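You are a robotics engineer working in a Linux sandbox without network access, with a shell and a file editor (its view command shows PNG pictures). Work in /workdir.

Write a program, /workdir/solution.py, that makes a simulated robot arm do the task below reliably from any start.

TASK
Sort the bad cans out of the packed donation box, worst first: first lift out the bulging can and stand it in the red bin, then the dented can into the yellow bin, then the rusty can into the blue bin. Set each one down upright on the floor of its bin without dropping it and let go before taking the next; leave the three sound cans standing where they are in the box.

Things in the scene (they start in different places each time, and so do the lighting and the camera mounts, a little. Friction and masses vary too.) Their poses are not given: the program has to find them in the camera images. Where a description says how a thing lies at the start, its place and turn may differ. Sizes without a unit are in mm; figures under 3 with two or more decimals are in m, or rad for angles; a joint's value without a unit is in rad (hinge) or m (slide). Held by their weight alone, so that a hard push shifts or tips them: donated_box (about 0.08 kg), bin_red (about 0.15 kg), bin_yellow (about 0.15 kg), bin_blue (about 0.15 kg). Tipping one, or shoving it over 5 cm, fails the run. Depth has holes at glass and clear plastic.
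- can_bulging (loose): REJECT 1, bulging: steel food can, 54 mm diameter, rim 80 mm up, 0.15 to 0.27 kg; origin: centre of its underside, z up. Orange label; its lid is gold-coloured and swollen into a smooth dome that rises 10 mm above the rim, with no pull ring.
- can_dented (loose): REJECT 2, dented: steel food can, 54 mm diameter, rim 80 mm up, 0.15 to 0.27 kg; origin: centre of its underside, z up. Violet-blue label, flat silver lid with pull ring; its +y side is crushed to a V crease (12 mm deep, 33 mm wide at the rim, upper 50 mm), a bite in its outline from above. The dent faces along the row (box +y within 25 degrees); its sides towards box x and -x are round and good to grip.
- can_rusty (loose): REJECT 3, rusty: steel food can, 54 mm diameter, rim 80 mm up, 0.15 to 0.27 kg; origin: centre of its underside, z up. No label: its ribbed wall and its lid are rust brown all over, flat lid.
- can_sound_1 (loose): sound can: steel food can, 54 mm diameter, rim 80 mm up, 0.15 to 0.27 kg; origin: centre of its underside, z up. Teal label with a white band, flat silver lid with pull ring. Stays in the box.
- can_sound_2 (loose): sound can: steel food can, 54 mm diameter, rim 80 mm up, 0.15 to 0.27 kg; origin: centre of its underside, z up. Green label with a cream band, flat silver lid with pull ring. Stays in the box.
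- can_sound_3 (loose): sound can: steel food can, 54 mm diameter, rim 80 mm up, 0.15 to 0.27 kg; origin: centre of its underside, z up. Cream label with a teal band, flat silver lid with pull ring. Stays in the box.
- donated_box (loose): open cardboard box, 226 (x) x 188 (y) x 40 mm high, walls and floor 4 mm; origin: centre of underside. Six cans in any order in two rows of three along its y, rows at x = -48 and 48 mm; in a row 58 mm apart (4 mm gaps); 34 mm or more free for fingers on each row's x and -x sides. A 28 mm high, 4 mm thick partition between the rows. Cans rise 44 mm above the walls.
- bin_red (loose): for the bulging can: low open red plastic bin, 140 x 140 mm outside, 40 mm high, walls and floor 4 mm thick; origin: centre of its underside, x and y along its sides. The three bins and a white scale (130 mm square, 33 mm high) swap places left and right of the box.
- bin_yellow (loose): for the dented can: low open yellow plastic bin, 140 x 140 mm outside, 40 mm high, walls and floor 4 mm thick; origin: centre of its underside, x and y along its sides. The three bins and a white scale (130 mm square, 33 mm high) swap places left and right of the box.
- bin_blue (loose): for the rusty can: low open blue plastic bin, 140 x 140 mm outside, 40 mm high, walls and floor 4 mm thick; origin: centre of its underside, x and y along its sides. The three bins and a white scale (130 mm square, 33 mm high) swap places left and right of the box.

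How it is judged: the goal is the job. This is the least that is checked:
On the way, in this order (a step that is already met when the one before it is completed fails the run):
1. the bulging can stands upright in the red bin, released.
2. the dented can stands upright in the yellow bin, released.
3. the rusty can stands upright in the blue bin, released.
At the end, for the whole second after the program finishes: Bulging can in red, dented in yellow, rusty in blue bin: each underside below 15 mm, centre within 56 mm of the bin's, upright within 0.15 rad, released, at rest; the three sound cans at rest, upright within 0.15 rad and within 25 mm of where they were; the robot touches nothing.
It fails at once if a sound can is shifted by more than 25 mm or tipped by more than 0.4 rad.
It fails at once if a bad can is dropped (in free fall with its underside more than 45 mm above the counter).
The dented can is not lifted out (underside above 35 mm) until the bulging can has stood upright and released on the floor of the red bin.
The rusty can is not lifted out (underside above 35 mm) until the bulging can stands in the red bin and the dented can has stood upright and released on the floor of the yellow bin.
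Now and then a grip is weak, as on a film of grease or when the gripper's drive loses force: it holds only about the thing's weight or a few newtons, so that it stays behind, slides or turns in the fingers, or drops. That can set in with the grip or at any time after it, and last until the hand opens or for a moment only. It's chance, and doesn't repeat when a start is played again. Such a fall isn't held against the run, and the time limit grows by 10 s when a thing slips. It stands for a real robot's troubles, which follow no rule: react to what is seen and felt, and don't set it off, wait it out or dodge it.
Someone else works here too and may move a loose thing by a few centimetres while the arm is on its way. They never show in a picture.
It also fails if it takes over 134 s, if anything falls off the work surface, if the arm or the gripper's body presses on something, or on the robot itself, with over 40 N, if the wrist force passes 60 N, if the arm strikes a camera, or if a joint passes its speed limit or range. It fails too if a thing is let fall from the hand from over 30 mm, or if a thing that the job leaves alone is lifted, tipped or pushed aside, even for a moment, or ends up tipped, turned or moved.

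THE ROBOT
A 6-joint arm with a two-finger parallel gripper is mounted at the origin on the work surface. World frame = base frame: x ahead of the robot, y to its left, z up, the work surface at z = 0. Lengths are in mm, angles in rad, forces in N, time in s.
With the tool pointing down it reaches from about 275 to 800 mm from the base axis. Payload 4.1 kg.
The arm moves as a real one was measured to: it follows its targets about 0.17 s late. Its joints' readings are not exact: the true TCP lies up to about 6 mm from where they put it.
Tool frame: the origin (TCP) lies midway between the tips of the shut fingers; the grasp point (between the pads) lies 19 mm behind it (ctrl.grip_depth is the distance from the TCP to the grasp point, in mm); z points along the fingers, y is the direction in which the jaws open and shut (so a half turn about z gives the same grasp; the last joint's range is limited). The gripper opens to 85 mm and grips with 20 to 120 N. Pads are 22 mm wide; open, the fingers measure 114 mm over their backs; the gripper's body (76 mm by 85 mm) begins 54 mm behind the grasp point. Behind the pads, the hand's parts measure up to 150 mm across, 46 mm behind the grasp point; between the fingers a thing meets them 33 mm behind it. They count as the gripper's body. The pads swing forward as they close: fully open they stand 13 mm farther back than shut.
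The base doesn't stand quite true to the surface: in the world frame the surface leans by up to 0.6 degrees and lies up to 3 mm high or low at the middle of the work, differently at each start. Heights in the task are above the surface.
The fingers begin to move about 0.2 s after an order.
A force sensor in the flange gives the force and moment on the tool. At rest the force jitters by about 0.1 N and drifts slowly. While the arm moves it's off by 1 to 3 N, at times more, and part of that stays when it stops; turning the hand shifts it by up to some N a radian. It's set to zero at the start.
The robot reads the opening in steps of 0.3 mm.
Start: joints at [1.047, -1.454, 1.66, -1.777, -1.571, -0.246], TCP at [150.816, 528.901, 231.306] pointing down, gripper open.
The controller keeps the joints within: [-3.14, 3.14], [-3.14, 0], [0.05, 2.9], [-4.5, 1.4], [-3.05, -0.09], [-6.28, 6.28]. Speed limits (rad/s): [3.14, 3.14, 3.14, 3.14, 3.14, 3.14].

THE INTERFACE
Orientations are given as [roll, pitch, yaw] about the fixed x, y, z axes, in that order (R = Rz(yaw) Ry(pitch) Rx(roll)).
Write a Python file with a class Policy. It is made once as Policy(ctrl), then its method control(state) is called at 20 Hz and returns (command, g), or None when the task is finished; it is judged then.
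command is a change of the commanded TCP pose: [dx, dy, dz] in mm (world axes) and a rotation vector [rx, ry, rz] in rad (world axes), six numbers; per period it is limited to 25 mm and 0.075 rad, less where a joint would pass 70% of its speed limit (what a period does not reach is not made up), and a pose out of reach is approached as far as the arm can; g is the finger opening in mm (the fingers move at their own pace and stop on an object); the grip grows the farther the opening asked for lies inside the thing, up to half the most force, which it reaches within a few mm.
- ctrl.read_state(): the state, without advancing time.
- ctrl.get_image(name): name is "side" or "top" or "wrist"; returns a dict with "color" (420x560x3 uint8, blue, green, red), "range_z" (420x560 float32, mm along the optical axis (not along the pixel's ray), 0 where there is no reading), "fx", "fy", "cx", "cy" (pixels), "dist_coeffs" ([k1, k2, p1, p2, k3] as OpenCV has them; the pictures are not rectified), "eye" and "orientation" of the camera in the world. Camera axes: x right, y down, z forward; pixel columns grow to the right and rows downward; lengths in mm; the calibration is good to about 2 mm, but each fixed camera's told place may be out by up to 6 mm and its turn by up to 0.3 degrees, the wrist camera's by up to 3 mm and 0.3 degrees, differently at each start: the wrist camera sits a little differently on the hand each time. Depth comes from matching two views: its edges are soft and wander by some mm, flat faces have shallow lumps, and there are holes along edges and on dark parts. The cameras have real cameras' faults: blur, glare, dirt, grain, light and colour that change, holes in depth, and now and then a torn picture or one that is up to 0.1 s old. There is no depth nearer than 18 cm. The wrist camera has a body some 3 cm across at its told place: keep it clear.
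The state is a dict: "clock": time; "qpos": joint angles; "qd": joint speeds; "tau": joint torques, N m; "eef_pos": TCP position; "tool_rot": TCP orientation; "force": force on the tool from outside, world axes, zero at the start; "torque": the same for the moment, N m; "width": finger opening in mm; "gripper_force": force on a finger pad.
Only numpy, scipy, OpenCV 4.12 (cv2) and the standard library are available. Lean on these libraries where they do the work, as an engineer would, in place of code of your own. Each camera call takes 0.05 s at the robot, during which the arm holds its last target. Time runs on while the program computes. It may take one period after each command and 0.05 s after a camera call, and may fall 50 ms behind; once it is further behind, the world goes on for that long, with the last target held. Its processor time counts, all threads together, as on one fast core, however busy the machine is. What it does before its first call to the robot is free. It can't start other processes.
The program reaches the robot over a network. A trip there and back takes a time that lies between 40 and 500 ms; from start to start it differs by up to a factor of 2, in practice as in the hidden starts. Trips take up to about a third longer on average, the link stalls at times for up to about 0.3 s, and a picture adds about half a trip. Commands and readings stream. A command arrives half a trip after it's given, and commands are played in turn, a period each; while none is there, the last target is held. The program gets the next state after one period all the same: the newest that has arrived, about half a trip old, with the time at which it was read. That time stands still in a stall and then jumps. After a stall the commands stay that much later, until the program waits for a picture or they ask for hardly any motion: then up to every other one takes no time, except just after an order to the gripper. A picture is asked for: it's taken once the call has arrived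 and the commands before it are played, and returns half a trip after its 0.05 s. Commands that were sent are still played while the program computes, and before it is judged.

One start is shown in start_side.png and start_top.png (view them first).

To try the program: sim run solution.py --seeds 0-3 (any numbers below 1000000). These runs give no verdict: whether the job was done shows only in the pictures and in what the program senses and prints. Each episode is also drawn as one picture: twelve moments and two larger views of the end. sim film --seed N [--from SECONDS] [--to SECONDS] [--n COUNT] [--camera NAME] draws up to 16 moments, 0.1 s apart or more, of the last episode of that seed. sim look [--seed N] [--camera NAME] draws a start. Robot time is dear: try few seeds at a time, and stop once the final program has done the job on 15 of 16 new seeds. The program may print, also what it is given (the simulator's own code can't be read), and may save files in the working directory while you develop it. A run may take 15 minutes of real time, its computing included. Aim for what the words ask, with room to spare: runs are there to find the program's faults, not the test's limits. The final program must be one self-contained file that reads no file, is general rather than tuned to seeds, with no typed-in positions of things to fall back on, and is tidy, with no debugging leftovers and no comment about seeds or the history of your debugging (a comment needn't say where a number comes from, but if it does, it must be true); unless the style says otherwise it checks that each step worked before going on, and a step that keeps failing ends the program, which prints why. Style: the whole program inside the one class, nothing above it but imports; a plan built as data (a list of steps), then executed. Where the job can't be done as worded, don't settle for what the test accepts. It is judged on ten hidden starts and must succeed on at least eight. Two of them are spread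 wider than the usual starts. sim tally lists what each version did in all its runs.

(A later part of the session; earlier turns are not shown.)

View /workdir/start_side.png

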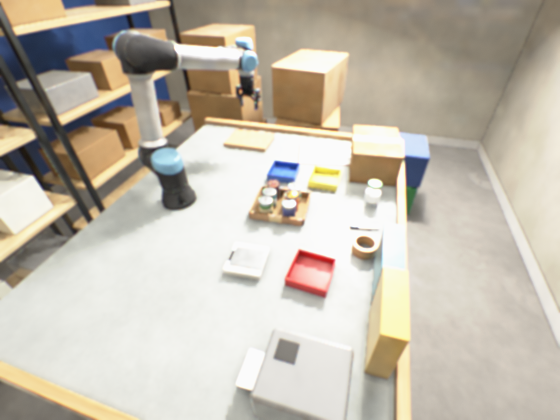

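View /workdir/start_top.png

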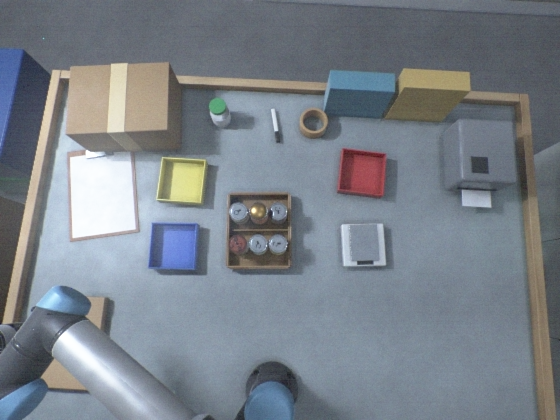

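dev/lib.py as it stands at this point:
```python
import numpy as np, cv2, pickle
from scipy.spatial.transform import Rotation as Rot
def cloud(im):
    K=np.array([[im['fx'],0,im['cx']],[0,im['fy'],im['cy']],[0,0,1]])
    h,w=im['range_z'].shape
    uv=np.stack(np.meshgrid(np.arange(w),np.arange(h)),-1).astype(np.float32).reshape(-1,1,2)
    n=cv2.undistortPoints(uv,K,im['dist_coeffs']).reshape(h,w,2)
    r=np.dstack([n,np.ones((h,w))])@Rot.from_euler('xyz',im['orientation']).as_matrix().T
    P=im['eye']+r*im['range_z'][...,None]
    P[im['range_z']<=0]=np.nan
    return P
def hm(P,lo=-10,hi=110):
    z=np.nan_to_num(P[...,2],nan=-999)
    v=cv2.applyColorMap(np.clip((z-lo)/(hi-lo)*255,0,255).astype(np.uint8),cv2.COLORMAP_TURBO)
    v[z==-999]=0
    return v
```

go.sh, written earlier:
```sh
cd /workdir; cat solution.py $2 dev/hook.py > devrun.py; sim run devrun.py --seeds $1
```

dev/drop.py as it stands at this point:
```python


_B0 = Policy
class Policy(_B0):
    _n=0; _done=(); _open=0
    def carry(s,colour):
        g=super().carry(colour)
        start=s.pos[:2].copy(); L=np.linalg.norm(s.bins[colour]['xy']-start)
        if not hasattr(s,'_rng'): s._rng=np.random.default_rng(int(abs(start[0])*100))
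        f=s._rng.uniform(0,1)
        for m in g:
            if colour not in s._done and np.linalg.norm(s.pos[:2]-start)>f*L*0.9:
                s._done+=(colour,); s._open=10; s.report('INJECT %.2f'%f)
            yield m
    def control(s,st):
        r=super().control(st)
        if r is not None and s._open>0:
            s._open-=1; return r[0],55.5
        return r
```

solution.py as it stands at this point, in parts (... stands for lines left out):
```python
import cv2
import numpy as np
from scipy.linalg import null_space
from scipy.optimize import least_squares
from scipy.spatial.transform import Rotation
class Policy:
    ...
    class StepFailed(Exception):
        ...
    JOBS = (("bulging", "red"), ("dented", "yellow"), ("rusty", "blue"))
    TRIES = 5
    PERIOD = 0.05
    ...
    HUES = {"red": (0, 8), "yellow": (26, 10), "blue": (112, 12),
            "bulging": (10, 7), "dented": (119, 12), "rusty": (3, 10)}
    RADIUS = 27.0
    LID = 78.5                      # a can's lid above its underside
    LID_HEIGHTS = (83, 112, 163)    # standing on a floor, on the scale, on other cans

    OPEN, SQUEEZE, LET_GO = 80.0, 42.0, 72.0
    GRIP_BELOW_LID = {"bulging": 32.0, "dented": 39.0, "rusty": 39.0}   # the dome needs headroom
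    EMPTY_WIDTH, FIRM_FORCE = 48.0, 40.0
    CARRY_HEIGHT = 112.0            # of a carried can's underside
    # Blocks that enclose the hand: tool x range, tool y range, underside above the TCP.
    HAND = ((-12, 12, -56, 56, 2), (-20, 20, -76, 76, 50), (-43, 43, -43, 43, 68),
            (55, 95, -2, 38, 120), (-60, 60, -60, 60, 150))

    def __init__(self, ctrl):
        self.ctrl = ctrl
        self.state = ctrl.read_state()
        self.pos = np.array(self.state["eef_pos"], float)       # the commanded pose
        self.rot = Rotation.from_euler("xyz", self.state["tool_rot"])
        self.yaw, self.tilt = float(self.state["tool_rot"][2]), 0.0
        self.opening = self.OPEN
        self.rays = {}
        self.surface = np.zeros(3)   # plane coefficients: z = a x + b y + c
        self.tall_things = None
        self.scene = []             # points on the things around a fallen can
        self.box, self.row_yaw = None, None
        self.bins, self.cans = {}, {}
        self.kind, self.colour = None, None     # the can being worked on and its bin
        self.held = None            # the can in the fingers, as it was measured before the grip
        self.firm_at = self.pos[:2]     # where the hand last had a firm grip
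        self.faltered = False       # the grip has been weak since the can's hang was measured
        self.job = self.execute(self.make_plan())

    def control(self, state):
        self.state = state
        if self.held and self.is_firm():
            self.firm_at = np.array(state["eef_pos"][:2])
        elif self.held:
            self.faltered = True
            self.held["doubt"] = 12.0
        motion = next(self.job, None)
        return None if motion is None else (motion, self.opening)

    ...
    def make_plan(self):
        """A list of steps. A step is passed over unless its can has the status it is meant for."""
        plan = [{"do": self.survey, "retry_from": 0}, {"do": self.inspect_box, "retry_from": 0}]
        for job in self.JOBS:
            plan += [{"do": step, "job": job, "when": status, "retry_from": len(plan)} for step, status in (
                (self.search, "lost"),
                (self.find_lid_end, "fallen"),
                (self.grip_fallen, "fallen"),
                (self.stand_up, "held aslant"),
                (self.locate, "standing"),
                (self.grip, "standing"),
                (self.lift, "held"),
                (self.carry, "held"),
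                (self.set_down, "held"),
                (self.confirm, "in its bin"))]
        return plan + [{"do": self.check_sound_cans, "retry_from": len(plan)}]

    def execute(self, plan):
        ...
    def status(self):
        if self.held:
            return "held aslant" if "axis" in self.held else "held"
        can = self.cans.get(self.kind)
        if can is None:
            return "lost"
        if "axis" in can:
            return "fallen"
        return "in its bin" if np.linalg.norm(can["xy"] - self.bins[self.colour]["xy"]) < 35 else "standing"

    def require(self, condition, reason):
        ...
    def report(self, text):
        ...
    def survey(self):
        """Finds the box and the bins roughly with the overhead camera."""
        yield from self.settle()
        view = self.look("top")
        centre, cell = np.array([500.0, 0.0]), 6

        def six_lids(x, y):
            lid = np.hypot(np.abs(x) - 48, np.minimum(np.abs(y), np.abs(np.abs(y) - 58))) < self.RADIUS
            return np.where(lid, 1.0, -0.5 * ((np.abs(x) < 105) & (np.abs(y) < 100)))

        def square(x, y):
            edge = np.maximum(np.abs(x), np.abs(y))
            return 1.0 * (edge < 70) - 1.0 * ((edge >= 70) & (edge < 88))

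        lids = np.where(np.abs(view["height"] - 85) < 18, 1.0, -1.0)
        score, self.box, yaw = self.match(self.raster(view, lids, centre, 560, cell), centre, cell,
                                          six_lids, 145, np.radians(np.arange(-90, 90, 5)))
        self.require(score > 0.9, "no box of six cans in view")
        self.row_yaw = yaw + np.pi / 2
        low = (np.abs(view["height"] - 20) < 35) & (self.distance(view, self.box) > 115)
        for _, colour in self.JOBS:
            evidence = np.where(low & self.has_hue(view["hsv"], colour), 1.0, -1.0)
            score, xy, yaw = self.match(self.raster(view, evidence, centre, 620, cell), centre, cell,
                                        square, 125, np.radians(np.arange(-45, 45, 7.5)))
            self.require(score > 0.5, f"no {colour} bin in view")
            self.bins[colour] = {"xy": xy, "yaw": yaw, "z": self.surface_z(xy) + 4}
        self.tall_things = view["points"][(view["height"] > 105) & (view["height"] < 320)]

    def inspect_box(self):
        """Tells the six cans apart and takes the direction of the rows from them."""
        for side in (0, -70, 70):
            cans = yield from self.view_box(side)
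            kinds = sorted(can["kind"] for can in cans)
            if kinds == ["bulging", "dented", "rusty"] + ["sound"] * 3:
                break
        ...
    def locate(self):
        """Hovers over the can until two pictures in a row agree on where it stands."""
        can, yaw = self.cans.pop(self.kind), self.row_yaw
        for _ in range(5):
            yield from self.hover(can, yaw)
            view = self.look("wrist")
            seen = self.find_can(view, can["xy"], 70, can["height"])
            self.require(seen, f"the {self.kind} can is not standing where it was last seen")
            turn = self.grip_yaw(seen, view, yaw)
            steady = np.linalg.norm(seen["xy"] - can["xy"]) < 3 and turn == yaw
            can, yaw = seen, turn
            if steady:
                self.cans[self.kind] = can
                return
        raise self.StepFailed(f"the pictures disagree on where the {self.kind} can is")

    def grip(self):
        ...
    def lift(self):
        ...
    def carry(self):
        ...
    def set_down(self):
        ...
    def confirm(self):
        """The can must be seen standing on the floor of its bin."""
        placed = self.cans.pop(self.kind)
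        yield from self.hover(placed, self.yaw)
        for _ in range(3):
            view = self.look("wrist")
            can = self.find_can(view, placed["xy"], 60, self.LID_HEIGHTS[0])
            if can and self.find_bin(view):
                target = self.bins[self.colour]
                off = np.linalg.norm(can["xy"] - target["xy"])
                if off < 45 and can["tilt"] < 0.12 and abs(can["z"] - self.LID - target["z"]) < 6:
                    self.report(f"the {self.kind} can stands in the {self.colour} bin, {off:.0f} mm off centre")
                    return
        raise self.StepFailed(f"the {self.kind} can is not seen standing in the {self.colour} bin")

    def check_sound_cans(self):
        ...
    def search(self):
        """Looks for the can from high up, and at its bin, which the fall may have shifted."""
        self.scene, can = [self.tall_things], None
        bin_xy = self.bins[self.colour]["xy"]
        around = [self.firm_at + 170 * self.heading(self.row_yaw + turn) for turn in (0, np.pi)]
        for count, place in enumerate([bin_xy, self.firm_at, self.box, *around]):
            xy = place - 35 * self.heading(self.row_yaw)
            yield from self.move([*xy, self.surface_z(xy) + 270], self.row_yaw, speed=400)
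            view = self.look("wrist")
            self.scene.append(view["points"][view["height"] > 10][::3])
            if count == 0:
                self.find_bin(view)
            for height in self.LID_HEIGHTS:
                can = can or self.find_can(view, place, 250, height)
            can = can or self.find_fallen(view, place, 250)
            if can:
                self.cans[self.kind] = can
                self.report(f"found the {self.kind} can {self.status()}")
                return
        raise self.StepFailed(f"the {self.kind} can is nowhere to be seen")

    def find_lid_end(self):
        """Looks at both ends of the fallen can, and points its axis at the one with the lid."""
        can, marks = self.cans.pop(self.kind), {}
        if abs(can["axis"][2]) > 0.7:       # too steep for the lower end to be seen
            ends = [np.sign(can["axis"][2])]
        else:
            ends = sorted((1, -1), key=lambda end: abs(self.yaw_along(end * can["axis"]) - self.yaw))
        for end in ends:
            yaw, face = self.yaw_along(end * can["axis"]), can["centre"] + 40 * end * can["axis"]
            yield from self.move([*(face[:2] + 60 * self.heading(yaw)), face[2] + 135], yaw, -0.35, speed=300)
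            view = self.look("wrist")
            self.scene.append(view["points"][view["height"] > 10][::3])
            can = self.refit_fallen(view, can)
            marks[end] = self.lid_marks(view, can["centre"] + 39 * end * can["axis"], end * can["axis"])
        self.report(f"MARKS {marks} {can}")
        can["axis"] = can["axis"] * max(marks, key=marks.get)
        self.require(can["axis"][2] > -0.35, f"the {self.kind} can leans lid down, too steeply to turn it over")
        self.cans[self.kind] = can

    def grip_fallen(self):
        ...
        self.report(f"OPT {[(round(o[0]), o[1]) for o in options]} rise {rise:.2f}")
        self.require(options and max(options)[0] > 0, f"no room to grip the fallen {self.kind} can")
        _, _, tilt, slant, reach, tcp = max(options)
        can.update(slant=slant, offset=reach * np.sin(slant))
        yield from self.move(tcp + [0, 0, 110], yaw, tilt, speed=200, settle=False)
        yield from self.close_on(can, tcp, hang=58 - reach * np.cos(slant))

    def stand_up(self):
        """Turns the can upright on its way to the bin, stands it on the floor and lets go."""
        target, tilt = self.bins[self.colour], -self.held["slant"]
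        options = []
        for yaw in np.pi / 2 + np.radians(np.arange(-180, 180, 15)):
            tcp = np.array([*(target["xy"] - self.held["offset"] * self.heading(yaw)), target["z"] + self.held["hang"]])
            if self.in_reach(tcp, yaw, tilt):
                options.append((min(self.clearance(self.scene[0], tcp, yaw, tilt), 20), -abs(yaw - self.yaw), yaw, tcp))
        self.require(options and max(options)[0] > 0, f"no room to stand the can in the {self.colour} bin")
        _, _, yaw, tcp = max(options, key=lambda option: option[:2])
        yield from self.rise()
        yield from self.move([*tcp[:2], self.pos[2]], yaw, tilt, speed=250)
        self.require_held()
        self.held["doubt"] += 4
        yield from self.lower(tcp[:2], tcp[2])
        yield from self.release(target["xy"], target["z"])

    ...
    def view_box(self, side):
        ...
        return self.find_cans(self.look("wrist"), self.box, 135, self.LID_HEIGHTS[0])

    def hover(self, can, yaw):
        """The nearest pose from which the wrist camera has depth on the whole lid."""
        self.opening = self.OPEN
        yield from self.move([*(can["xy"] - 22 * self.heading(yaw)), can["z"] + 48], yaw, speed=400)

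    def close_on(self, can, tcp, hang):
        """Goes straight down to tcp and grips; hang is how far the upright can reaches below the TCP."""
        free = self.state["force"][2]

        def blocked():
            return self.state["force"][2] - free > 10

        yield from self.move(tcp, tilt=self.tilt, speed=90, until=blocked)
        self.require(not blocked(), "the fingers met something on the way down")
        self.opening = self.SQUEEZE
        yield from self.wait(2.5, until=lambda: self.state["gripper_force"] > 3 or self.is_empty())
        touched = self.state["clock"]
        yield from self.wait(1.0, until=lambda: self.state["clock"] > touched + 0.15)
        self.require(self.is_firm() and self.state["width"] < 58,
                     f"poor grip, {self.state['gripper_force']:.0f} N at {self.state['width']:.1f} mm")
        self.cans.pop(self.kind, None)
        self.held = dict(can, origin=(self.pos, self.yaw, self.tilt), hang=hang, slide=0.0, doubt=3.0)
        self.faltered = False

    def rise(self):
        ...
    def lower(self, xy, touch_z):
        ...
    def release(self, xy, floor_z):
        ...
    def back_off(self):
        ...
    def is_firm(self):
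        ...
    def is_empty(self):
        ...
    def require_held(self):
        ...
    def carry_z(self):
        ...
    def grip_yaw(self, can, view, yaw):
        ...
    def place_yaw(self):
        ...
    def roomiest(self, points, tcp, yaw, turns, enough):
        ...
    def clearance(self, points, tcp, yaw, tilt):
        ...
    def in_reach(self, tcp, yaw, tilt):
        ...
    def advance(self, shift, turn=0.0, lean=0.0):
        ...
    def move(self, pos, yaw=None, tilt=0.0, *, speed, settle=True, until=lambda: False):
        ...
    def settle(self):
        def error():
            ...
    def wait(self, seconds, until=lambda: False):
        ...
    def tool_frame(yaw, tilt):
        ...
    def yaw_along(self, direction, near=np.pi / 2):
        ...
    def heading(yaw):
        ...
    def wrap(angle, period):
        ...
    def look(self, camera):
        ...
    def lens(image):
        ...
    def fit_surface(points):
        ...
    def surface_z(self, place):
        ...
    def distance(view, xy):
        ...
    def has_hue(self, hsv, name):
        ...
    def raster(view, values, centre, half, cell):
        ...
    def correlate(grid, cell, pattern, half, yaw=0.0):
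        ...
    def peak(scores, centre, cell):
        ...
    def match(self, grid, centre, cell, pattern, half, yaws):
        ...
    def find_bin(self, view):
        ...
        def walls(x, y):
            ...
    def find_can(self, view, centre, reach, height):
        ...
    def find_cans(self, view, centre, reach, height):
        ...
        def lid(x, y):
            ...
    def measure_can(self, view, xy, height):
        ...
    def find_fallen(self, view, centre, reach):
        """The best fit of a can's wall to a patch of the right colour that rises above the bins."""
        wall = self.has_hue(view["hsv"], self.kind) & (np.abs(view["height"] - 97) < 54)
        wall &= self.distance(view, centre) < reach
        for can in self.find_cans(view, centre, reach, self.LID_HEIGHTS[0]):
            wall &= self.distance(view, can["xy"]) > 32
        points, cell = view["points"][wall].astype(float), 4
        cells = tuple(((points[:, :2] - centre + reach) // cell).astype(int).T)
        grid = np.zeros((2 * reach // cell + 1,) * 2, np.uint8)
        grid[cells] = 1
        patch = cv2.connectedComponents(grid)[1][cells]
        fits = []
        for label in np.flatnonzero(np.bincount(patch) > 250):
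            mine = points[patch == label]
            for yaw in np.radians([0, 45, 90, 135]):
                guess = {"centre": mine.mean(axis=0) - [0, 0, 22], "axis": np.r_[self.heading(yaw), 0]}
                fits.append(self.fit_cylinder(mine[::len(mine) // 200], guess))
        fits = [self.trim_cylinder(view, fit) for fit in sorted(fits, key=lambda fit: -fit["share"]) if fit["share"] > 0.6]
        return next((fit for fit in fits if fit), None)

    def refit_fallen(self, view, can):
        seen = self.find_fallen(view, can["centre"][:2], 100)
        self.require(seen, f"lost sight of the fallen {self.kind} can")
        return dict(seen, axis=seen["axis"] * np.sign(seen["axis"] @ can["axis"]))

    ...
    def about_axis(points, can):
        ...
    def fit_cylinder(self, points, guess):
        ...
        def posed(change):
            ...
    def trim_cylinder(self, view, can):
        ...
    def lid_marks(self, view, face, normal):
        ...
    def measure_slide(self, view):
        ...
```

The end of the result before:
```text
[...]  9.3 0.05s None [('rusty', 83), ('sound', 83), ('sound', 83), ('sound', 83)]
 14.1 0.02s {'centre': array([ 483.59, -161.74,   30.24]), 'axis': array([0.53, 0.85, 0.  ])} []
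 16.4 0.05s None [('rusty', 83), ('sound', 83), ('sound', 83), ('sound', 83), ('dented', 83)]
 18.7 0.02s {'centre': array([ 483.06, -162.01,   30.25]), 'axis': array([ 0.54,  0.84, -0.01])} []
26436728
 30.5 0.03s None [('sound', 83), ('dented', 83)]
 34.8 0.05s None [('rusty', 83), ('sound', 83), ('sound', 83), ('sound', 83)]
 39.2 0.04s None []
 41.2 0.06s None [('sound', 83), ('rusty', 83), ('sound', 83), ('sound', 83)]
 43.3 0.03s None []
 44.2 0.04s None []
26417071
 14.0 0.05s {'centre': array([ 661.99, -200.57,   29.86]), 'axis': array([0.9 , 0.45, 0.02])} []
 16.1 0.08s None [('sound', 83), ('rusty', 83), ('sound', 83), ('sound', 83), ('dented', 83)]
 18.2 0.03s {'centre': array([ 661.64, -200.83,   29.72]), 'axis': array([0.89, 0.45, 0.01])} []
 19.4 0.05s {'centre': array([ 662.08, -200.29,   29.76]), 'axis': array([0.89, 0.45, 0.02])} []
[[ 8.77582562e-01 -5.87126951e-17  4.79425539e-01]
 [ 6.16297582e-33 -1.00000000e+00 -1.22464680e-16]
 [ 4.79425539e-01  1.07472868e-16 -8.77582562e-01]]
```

```bash
cd /workdir; python3 - <<'E'
s=open('solution.py').read()
def rep(a,b):
    global s
    assert s.count(a)==1,a
    s=s.replace(a,b)
s=s.replace('self.firm_at','self.last_place')
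rep('self.last_place = self.pos[:2]     # where the hand last had a firm grip','self.last_place = None      # where the can was last known to be')
rep('''        can, yaw = self.cans.pop(self.kind), self.row_yaw
''','''        can, yaw = self.cans.pop(self.kind), self.row_yaw
        self.last_place = can["xy"]
''')
rep('''            xy = place - 35 * self.heading(self.row_yaw)
''','''            xy = place - 35 * self.heading(self.row_yaw)
            xy = xy * np.clip(np.linalg.norm(xy), 320, 740) / np.linalg.norm(xy)
''')
open('solution.py','w').write(s)
s=open('dev/drop.py').read()
s=s.replace('def carry(s,colour):\n        g=super().carry(colour)','def carry(s):\n        g=super().carry(); colour=s.colour')
s+='''    TRIES=3
    def make_plan(s):
        return [p for p in super().make_plan()[:-1] if True]
    def status(s):
        return 'skip' if s.kind in SKIP else super().status()
SKIP=('bulging',)
'''
open('dev/drop.py','w').write(s)
E
mv dev/r_*.pkl dev/old/; bash dev/go.sh 9-12 dev/drop.py
```

```text
seed 9: ran (67.42 s, 0.37 s of it while the program computed)
  peaks (forces smoothed over 0.04 s; joint_speed as a share of its limit): {'wrist_N': 15.21, 'joint_speed': 0.41}
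  printed:
      10.5 s  INJECT 0.71
      11.6 s  carry failed: the dented can slipped out of the fingers
      13.3 s  found the dented can in its bin
      15.1 s  the dented can stands in the yellow bin, 24 mm off centre
      20.7 s  lift failed: the grip is weak
      29.7 s  INJECT 0.11
      31.2 s  carry failed: the rusty can slipped out of the fingers
      38.9 s  found the rusty can fallen
      45.4 s  MARKS {-1: np.float32(0.09175025), 1: np.float32(0.010140447)} {'centre': array([468.86998886, 203.78524354,  27.52241365]), 'axis': array([ 0.42186628, -0.9066508 ,  0.00362887])}
      47.2 s  OPT [(0, 0.5), (8, 0.42), (8, 0.34)] rise -0.01
      65.6 s  the rusty can stands in the blue bin, 6 mm off centre
      65.6 s  finished
    LOG 26696448
seed 10: ran (69.73 s, 0.3 s of it while the program computed)
  peaks (forces smoothed over 0.04 s; joint_speed as a share of its limit): {'wrist_N': 19.48, 'joint_speed': 0.33}
  printed:
      10.2 s  INJECT 0.38
      11.4 s  carry failed: the dented can slipped out of the fingers
      14.9 s  found the dented can standing
      28.9 s  the dented can stands in the yellow bin, 1 mm off centre
      36.9 s  INJECT 0.92
      39.0 s  set_down failed: the rusty can slipped out of the fingers
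      41.2 s  found the rusty can fallen
      48.6 s  MARKS {-1: np.float32(0.037680075), 1: np.float32(0.02796979)} {'centre': array([333.91222278, 314.23121317,  36.57750473]), 'axis': array([ 0.99672541, -0.08080379,  0.00303393])}
      50.3 s  OPT [(0, 0.5), (0, 0.42), (1, 0.34)] rise 0.00
      68.0 s  the rusty can stands in the blue bin, 2 mm off centre
      68.0 s  finished
    LOG 26697486
seed 11: ran (55.4 s, 0.33 s of it while the program computed)
  peaks (forces smoothed over 0.04 s; joint_speed as a share of its limit): {'wrist_N': 8.53, 'joint_speed': 0.51}
  printed:
      10.3 s  INJECT 0.54
      11.3 s  carry failed: the dented can slipped out of the fingers
      13.0 s  found the dented can fallen
      19.5 s  MARKS {1: np.float32(0.07068548), -1: np.float32(0.10901027)} {'centre': array([483.5859022 , 143.71064713,  24.84415412]), 'axis': array([0.27164266, 0.95267722, 0.13644189])}
      25.1 s  OPT [(0, 0.5), (0, 0.42), (0, 0.34)] rise -0.12
      25.1 s  grip_fallen failed: no room to grip the fallen dented can
      26.9 s  found the dented can fallen
      33.4 s  MARKS {1: np.float32(0.07151634), -1: np.float32(0.106005125)} {'centre': array([483.64691809, 143.61333849,  24.73751672]), 'axis': array([0.27425535, 0.952382  , 0.13323865])}
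      39.3 s  OPT [(0, 0.5), (0, 0.42), (0, 0.34)] rise -0.12
      39.3 s  grip_fallen failed: no room to grip the fallen dented can
      41.2 s  found the dented can fallen
      47.7 s  MARKS {1: np.float32(0.07016352), -1: np.float32(0.109836936)} {'centre': array([483.59144176, 143.78518551,  24.65448528]), 'axis': array([0.28548088, 0.94953499, 0.12993829])}
      53.4 s  OPT [(0, 0.5), (0, 0.42), (0, 0.34)] rise -0.12
      53.4 s  grip_fallen failed: no room to grip the fallen dented can
      53.9 s  giving up, grip_fallen failed 3 times: no room to grip the fallen dented can
    LOG 26686193
seed 12: ran (45.17 s, 0.32 s of it while the program computed)
  peaks (forces smoothed over 0.04 s; joint_speed as a share of its limit): {'wrist_N': 6.99, 'joint_speed': 0.47}
  printed:
      10.7 s  INJECT 0.71
      11.8 s  carry failed: the dented can slipped out of the fingers
      13.5 s  found the dented can fallen
      20.2 s  find_lid_end failed: lost sight of the fallen dented can
      24.8 s  found the dented can fallen
      31.7 s  find_lid_end failed: lost sight of the fallen dented can
      36.3 s  found the dented can fallen
      43.3 s  find_lid_end failed: lost sight of the fallen dented can
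      43.7 s  giving up, find_lid_end failed 3 times: lost sight of the fallen dented can
    LOG 26681619
seed 9 drawn, picture: /workdir/pics/film_19_9.png
seed 10 drawn, picture: /workdir/pics/film_19_10.png
seed 11 drawn, picture: /workdir/pics/film_19_11.png
seed 12 drawn, picture: /workdir/pics/film_19_12.png
4 run
```

```bash
cd /workdir/dev; cat > sheet.py <<'E'
from lib import *
import sys
rows=[]
for f,ts in eval(sys.argv[1]):
    ims,log=pickle.load(open('r_%s.pkl'%f,'rb')); T=np.array([i[2]['clock'] for i in ims]); print(T.round(1))
    i0=np.searchsorted(T,ts-0.1); t=[]
    for i in range(i0,i0+4):
        i=min(i,len(T)-1); c=ims[i][1]['color'].copy(); c[ims[i][1]['range_z']==0]//=np.array([1,1,1],np.uint8); cv2.putText(c,'%.1f'%T[i],(5,20),0,.7,(0,255,255),2); t.append(c)
    rows.append(np.hstack(t))
cv2.imwrite('v.png',np.vstack(rows))
E
python3 sheet.py "[('26696448',38.9),('26697486',41.2),('26686193',13),('26681619',13.5)]"
```

View /workdir/dev/v.png

```bash
cd /workdir; sim film --seed 10 --from 49 --to 68 --n 16
```

```text
[ 0.   3.3  5.   9.4 13.3 15.1 17.2 24.7 29.2 32.9 35.  36.8 38.9 40.7
 45.4 47.2 65.6]
[ 0.   3.3  5.   9.5 13.1 14.9 16.6 20.9 22.5 23.8 28.9 31.1 35.4 37.8
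 39.  41.2 44.1 48.6 50.3 68. ]
[ 0.   3.3  5.1  9.4 13.  14.8 19.5 24.1 25.1 26.9 28.8 33.4 38.3 39.3
 41.2 43.  47.7 52.4 53.4]
[ 0.   3.4  5.2  9.6 13.5 15.5 20.2 24.8 26.7 31.7 36.3 38.4 43.3]
```

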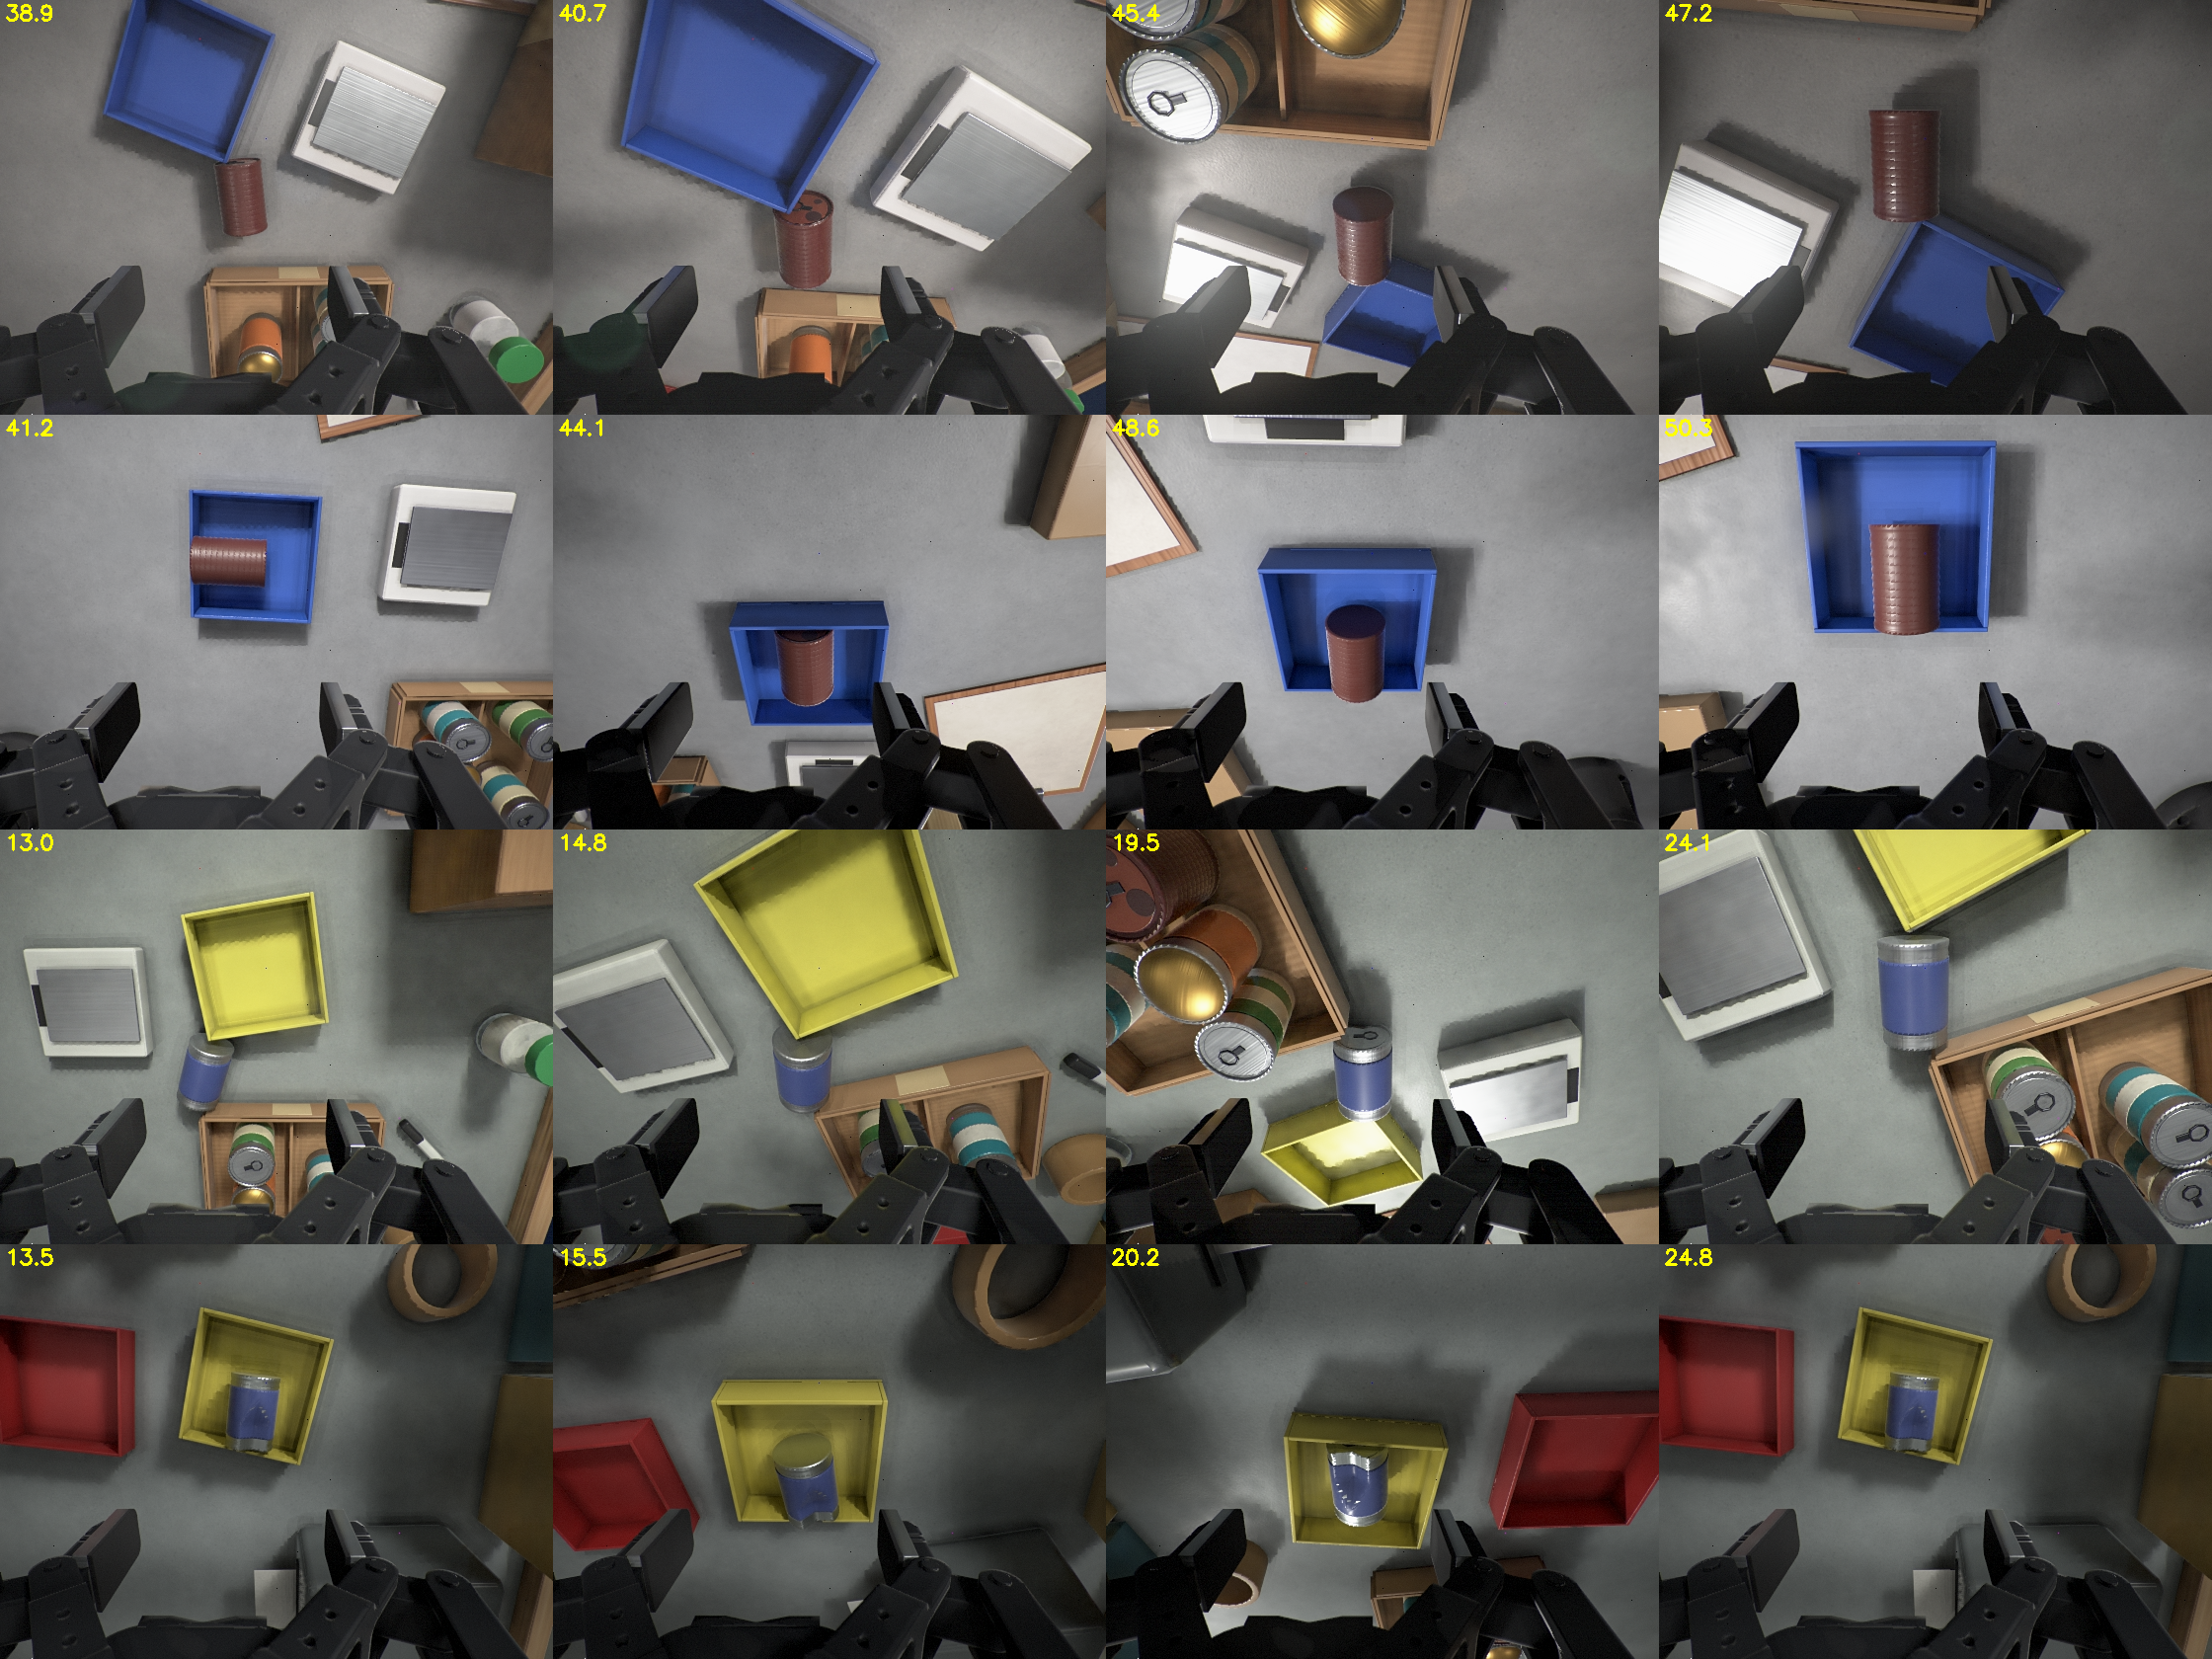

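```text
picture: /workdir/pics/part_0_10.png
```

View /workdir/pics/part_0_10.png

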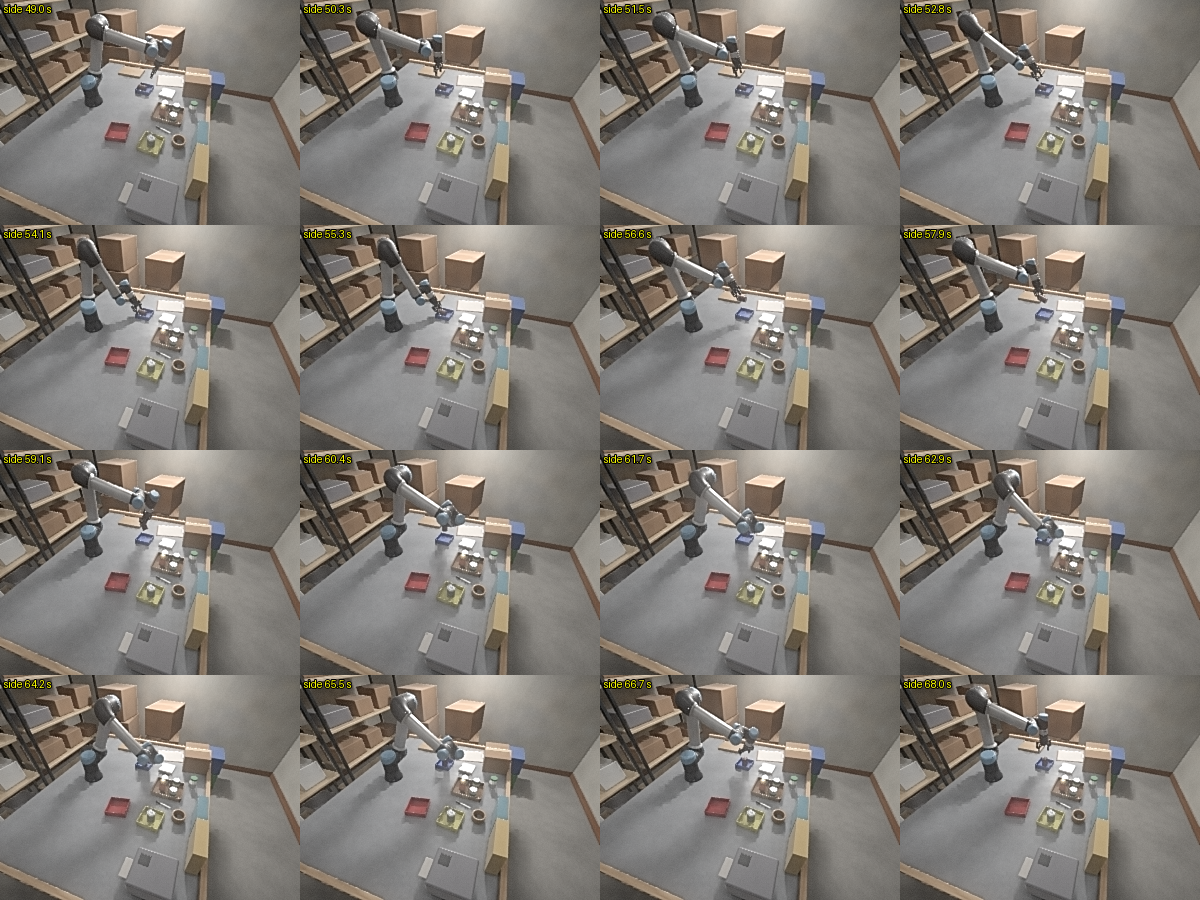

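```bash
cd /workdir; python3 - <<'E'
s=open('solution.py').read()
def rep(a,b):
    global s
    assert s.count(a)==1,a
    s=s.replace(a,b)
def between(a,b,new):
    global s
    i=s.index(a); j=s.index(b,i); s=s[:i]+new+s[j:]
rep('''                (self.find_lid_end, "fallen"),
                (self.grip_fallen, "fallen"),
''','''                (self.lay_clear, "fallen"),
                (self.find_lid_end, "lying clear"),
                (self.grip_aslant, "lying clear"),
''')
rep('''            return "fallen"
''','''            return "lying clear" if np.linalg.norm(can["centre"][:2] - self.free_spot) < 50 else "fallen"
''')
rep('''        self.scene = []             # points on the things around a fallen can
''','''        self.scene = None           # points on the things around a fallen can and its bin
        self.free_spot = None
''')
rep('''(view["height"] < 320)]
''','''(view["height"] < 320)]

        cluttered = self.raster(view, 1.0 * (np.abs(view["height"]) > 18), np.zeros(2), 800, 10) > 0.5
        room = cv2.distanceTransform(1 - cluttered.astype(np.uint8), cv2.DIST_L2, 5) * 10
        x, y = (np.indices(room.shape) - len(room) // 2) * 10
        handy = (np.abs(np.hypot(x, y) - 480) < 80) & (x > 100)
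        merit = np.minimum(room, 170) - 0.03 * np.hypot(x - self.box[0], y - self.box[1])
        self.free_spot = self.peak(np.where(handy, merit, -np.inf), np.zeros(2), 10)[1]
''')
rep('EMPTY_WIDTH, FIRM_FORCE = 48.0, 40.0','EMPTY_WIDTH, FIRM_FORCE = 46.0, 40.0')
rep('self.scene, can = [self.tall_things], None','self.scene, can = self.tall_things, None')
rep('''            self.scene.append(view["points"][view["height"] > 10][::3])
            if count''','''            self.scene = np.vstack([self.scene, view["points"][view["height"] > 12][::3]])
            if count''')
between('    def find_lid_end','    def stand_up','''    def lay_clear(self):
        """Takes the fallen can across its middle and lays it where the hand has room all round."""
        can = self.cans.pop(self.kind)
        level = abs(can["axis"][2]) < 0.2
        forwards = can["axis"][:2] @ self.heading(self.yaw) if level else can["axis"][2]
        can["axis"] = can["axis"] * np.copysign(1, forwards)
        yaw = self.yaw_along(can["axis"])
        can, view = yield from self.watch_fallen(can, yaw)
        points = np.vstack([self.scene, view["points"][view["height"] > 12][::3]])
        along, radius = self.about_axis(points, can)
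        self.scene = points[(radius > 33) | (np.abs(along) > 55)]

        yaw, rise = self.yaw_along(can["axis"], near=yaw), np.arcsin(can["axis"][2])
        self.require(rise < 1.1, f"the {self.kind} can leans too steeply to be gripped across")
        tilt = 0.0 if level else rise - 0.15
        options = []
        for along in (0, 9, -9, 18, -18, 26, -26):
            tcp = can["centre"] + along * can["axis"] + 15 * self.tool_frame(yaw, tilt)[:, 2]
            options.append((min(self.clearance(self.scene, tcp, yaw, tilt), 6), along, tcp))
        room, along, tcp = max(options, key=lambda option: option[0])
        self.report(f"OPT {[(round(o[0]), o[1]) for o in options]} rise {rise:.2f} spot {self.free_spot}")
        self.require(room > 0 and self.in_reach(tcp, yaw, tilt), f"no room to grip the fallen {self.kind} can")
        yield from self.move(tcp + [0, 0, 110], yaw, tilt, speed=200, settle=False)
        yield from self.close_on(can, tcp, hang=self.RADIUS - 15)
        yield from self.rise()

        # Laid across the line to the base, the can is in reach from both ends.
        outwards = np.arctan2(self.free_spot[1], self.free_spot[0])
        yaw = min((self.yaw_along(self.heading(outwards + turn)) for turn in (np.pi / 2, -np.pi / 2)),
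                  key=lambda option: abs(option - self.yaw))
        xy, floor = self.free_spot + along * self.heading(yaw), self.surface_z(self.free_spot)
        yield from self.move([*xy, self.pos[2]], yaw, tilt - rise, speed=350)
        self.require_held()
        view = self.look("wrist")
        floor = np.median(view["points"][np.abs(view["height"]) < 8][::10, 2])
        yield from self.lower(xy, floor + self.held["hang"])
        yield from self.release(xy, floor)
        self.cans[self.kind] = {"centre": np.r_[self.free_spot, floor + self.RADIUS], "axis": np.r_[self.heading(yaw), 0]}

    def find_lid_end(self):
        """Looks at both ends of the lying can, and points its axis at the one with the lid."""
        can, marks = self.cans.pop(self.kind), {}
        for end in sorted((1, -1), key=lambda end: abs(self.yaw_along(end * can["axis"]) - self.yaw)):
            yaw, face = self.yaw_along(end * can["axis"]), can["centre"] + 40 * end * can["axis"]
            yield from self.move([*(face[:2] + 50 * self.heading(yaw)), face[2] + 125], yaw, -0.35, speed=300)
            view = self.look("wrist")
            can = self.refit_fallen(view, can) or can
            marks[end] = self.lid_marks(view, can["centre"] + 39 * end * can["axis"], end * can["axis"])
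        self.report(f"MARKS {marks} {can}")
        self.cans[self.kind] = dict(can, axis=can["axis"] * max(marks, key=marks.get))

    def grip_aslant(self):
        """Grips near the lid with the hand leaning over it, so that leaning the other way stands the can up."""
        can = self.cans.pop(self.kind)
        can, _ = yield from self.watch_fallen(can, self.yaw_along(-can["axis"]))
        yaw = self.yaw_along(-can["axis"], near=self.yaw)
        slant = (np.pi / 2 - np.arcsin(can["axis"][2])) / 2     # both the tilt and the fingers' angle to the axis
        # The fingers aim at the axis 22 mm from the lid, and stop with the rim 46 mm behind the TCP.
        beyond = 46 - 22 * np.cos(slant) - self.RADIUS * np.sin(slant)
        tcp = can["centre"] + 18 * can["axis"] + beyond * self.tool_frame(yaw, slant)[:, 2]
        self.require(self.in_reach(tcp, yaw, slant), f"the lying {self.kind} can is out of reach")
        yield from self.move(tcp + [0, 0, 70], yaw, slant, speed=200, settle=False)
        yield from self.close_on(dict(can, offset=beyond * np.sin(slant)), tcp, hang=58 - beyond * np.cos(slant))

''')
rep('''        floor = np.median(view["points"][np.abs''','''        floor = np.median(view["points"][np.abs''')
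rep('''xy, floor = self.free_spot + along * self.heading(yaw), self.surface_z(self.free_spot)''','''xy = self.free_spot + along * self.heading(yaw)''')
rep('-self.held["slant"]','-self.tilt')
rep('self.clearance(self.scene[0], tcp, yaw, tilt), 20)','self.clearance(self.scene, tcp, yaw, tilt), 20)')
rep('''    def close_on(''','''    def watch_fallen(self, can, yaw):
        """Hovers over a fallen can until it is seen to lie still; returns it and the last picture."""
        for _ in range(4):
            xy = can["centre"][:2] - 40 * self.heading(yaw)
            yield from self.move([*xy, can["centre"][2] + 125], yaw, speed=300)
            view = self.look("wrist")
            before, can = can, self.refit_fallen(view, can)
            self.require(can, f"lost sight of the fallen {self.kind} can")
            if np.linalg.norm(can["centre"] - before["centre"]) < 4:
                return can, view
        raise self.StepFailed(f"the {self.kind} can keeps rolling")

    def close_on(''')
rep('''        self.require(seen, f"lost sight of the fallen {self.kind} can")
        return dict(seen,''','''        return seen and dict(seen,''')
rep('''hang is how far the upright can reaches below the TCP."""''','''hang is how far the can will reach below the TCP when set down."""''')
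rep('''                if off < 45 and can["tilt"] < 0.12 and abs(can["z"] - self.LID - target["z"]) < 6:
''','''                on_floor = can["tilt"] < 0.12 and abs(can["z"] - self.LID - target["z"]) < 6
                # A dome or a dent shows which end is up; the rusty can has only its pull ring.
                lid_up = self.kind != "rusty" or self.lid_marks(view, np.r_[can["xy"], can["z"]], np.eye(3)[2]) > 0.025
                if off < 45 and on_floor and lid_up:
''')
rep('fit["share"] > 0.6]','fit["share"] > 0.5]')
open('solution.py','w').write(s)
E
cat > dev/t4.py <<'E'
import sys,glob,time; sys.path.insert(0,'/workdir')
from lib import *
from solution import Policy
class C:
    grip_depth=18.7
    def read_state(s): return s.st
    def get_image(s,n): return s.im
for f in glob.glob('old/r_*.pkl')+glob.glob('r_*.pkl'):
    ims,log=pickle.load(open(f,'rb'))
    c=C(); c.st=ims[0][2]; c.im=ims[0][1]; p=Policy(c); list(p.survey()); p.kind='rusty'; o=[]
    for n,im,st,*_ in ims[1:]:
        if n!='wrist' or not 125<st['eef_pos'][2]<150: continue
        c.im=im; v=p.look(n); k=p.find_can(v,st['eef_pos'][:2],50,83)
        if k: o.append(round(float(p.lid_marks(v,np.r_[k['xy'],k['z']],np.eye(3)[2])),3))
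    print(f,p.free_spot,o)
E
cd dev; python3 t4.py; mv r_*.pkl old; cd ..;  bash dev/go.sh 11-12 dev/drop.py; sed -i "s/^SKIP=.*/SKIP=('dented','rusty')/" dev/drop.py; bash dev/go.sh 8-9 dev/drop.py
```

```text
old/r_25980999.pkl [ 220. -340.] []
old/r_26359550.pkl [ 180. -530.] [0.065, 0.065, 0.065, 0.065, 0.067]
old/r_25988428.pkl [390. 100.] []
old/r_25996644.pkl [ 210. -350.] [0.067]
old/r_26347765.pkl [ 200. -350.] [0.082, 0.083]
old/r_26420508.pkl [ 190. -360.] []
old/r_26436728.pkl [ 150. -380.] []
old/r_26338554.pkl [ 170. -370.] [0.067, 0.069, 0.074]
old/r_26417071.pkl [ 170. -370.] [0.057]
old/r_26447591.pkl [ 180. -360.] [0.066]
old/r_26340538.pkl [ 240. -330.] [0.058, 0.069]
r_26696448.pkl [ 190. -360.] [0.028, 0.06, 0.062]
r_26681619.pkl [ 110. -390.] []
r_26697486.pkl [ 150. -380.] [0.068, 0.065]
r_26686193.pkl [ 170. -370.] []
seed 11: ran (90.86 s, 0.23 s of it while the program computed)
  peaks (forces smoothed over 0.04 s; joint_speed as a share of its limit): {'wrist_N': 33.31, 'joint_speed': 0.56}
  printed:
      10.3 s  INJECT 0.55
      11.3 s  carry failed: the dented can slipped out of the fingers
      13.0 s  found the dented can fallen
      14.7 s  OPT [(6, 0), (6, 9), (6, -9), (6, 18), (6, -18), (0, 26), (6, -26)] rise -0.02 spot [ 170. -370.]
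      35.5 s  MARKS {1: np.float32(0.04063), -1: np.float32(0.0026439999)} {'centre': array([ 175.1226302 , -374.74373738,   31.80344282]), 'axis': array([ 9.1885178e-01,  3.9460271e-01, -3.2713630e-04])}
      43.8 s  grip_aslant failed: the fingers met something on the way down
      51.7 s  found the dented can lying clear
      58.9 s  MARKS {1: np.float32(0.048772547), -1: np.float32(0.004954599)} {'centre': array([ 171.03726234, -368.54932851,   31.0535637 ]), 'axis': array([0.91764356, 0.39707777, 0.01611033])}
      66.3 s  grip_aslant failed: the fingers met something on the way down
      74.1 s  found the dented can lying clear
      81.2 s  MARKS {1: np.float32(0.048386533), -1: np.float32(0.0049166554)} {'centre': array([ 171.37494219, -368.69840847,   30.94585644]), 'axis': array([0.91747963, 0.39777555, 0.00239734])}
      88.6 s  grip_aslant failed: the fingers met something on the way down
      89.4 s  giving up, grip_aslant failed 3 times: the fingers met something on the way down
    LOG 26836652
seed 12: ran (68.69 s, 1.8 s of it while the program computed)
  peaks (forces smoothed over 0.04 s; joint_speed as a share of its limit): {'wrist_N': 7.07, 'joint_speed': 0.44}
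  printed:
      10.4 s  INJECT 0.35
      11.8 s  carry failed: the dented can slipped out of the fingers
      21.4 s  search failed: the dented can is nowhere to be seen
      31.1 s  search failed: the dented can is nowhere to be seen
      40.8 s  found the dented can fallen
      43.8 s  lay_clear failed: lost sight of the fallen dented can
      53.9 s  found the dented can fallen
      56.9 s  lay_clear failed: lost sight of the fallen dented can
      66.8 s  search failed: the dented can is nowhere to be seen
      67.2 s  giving up, search failed 3 times: the dented can is nowhere to be seen
    LOG 26821954
seed 11 drawn, picture: /workdir/pics/film_21_11.png
seed 12 drawn, picture: /workdir/pics/film_21_12.png
2 run
seed 8: ran (30.37 s, 0.29 s of it while the program computed)
  peaks (forces smoothed over 0.04 s; joint_speed as a share of its limit): {'wrist_N': 8.26, 'joint_speed': 0.39}; upsets: ['bin_red was moved 16 mm at 6.6 s']
  printed:
       9.5 s  INJECT 0.06
      10.9 s  carry failed: the bulging can slipped out of the fingers
      14.5 s  found the bulging can standing
      16.3 s  locate failed: the bulging can is not standing where it was last seen
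      20.5 s  found the bulging can standing
      22.4 s  locate failed: the bulging can is not standing where it was last seen
      26.6 s  found the bulging can standing
      28.3 s  locate failed: the bulging can is not standing where it was last seen
      28.8 s  giving up, locate failed 3 times: the bulging can is not standing where it was last seen
    LOG 26863566
seed 9: ran (59.0 s, 0.24 s of it while the program computed)
  peaks (forces smoothed over 0.04 s; joint_speed as a share of its limit): {'wrist_N': 16.47, 'joint_speed': 0.55}; upsets: ['bin_red was moved 22 mm at 11.0 s']
  printed:
      10.2 s  INJECT 0.24
      11.7 s  carry failed: the bulging can slipped out of the fingers
      13.5 s  found the bulging can fallen
      15.6 s  OPT [(6, 0), (6, 9), (6, -9), (6, 18), (6, -18), (6, 26), (6, -26)] rise -0.00 spot [ 190. -360.]
      33.8 s  MARKS {1: np.float64(0.03137254901960784), -1: np.float64(0.06274509803921569)} {'centre': array([ 167.95967421, -366.72869316,   38.47838816]), 'axis': array([ 0.65922406, -0.13193081,  0.74028231])}
      57.2 s  the bulging can stands in the red bin, 4 mm off centre
      57.2 s  finished
    LOG 26879316
seed 8 drawn, picture: /workdir/pics/film_23_8.png
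seed 9 drawn, picture: /workdir/pics/film_23_9.png
2 run
```

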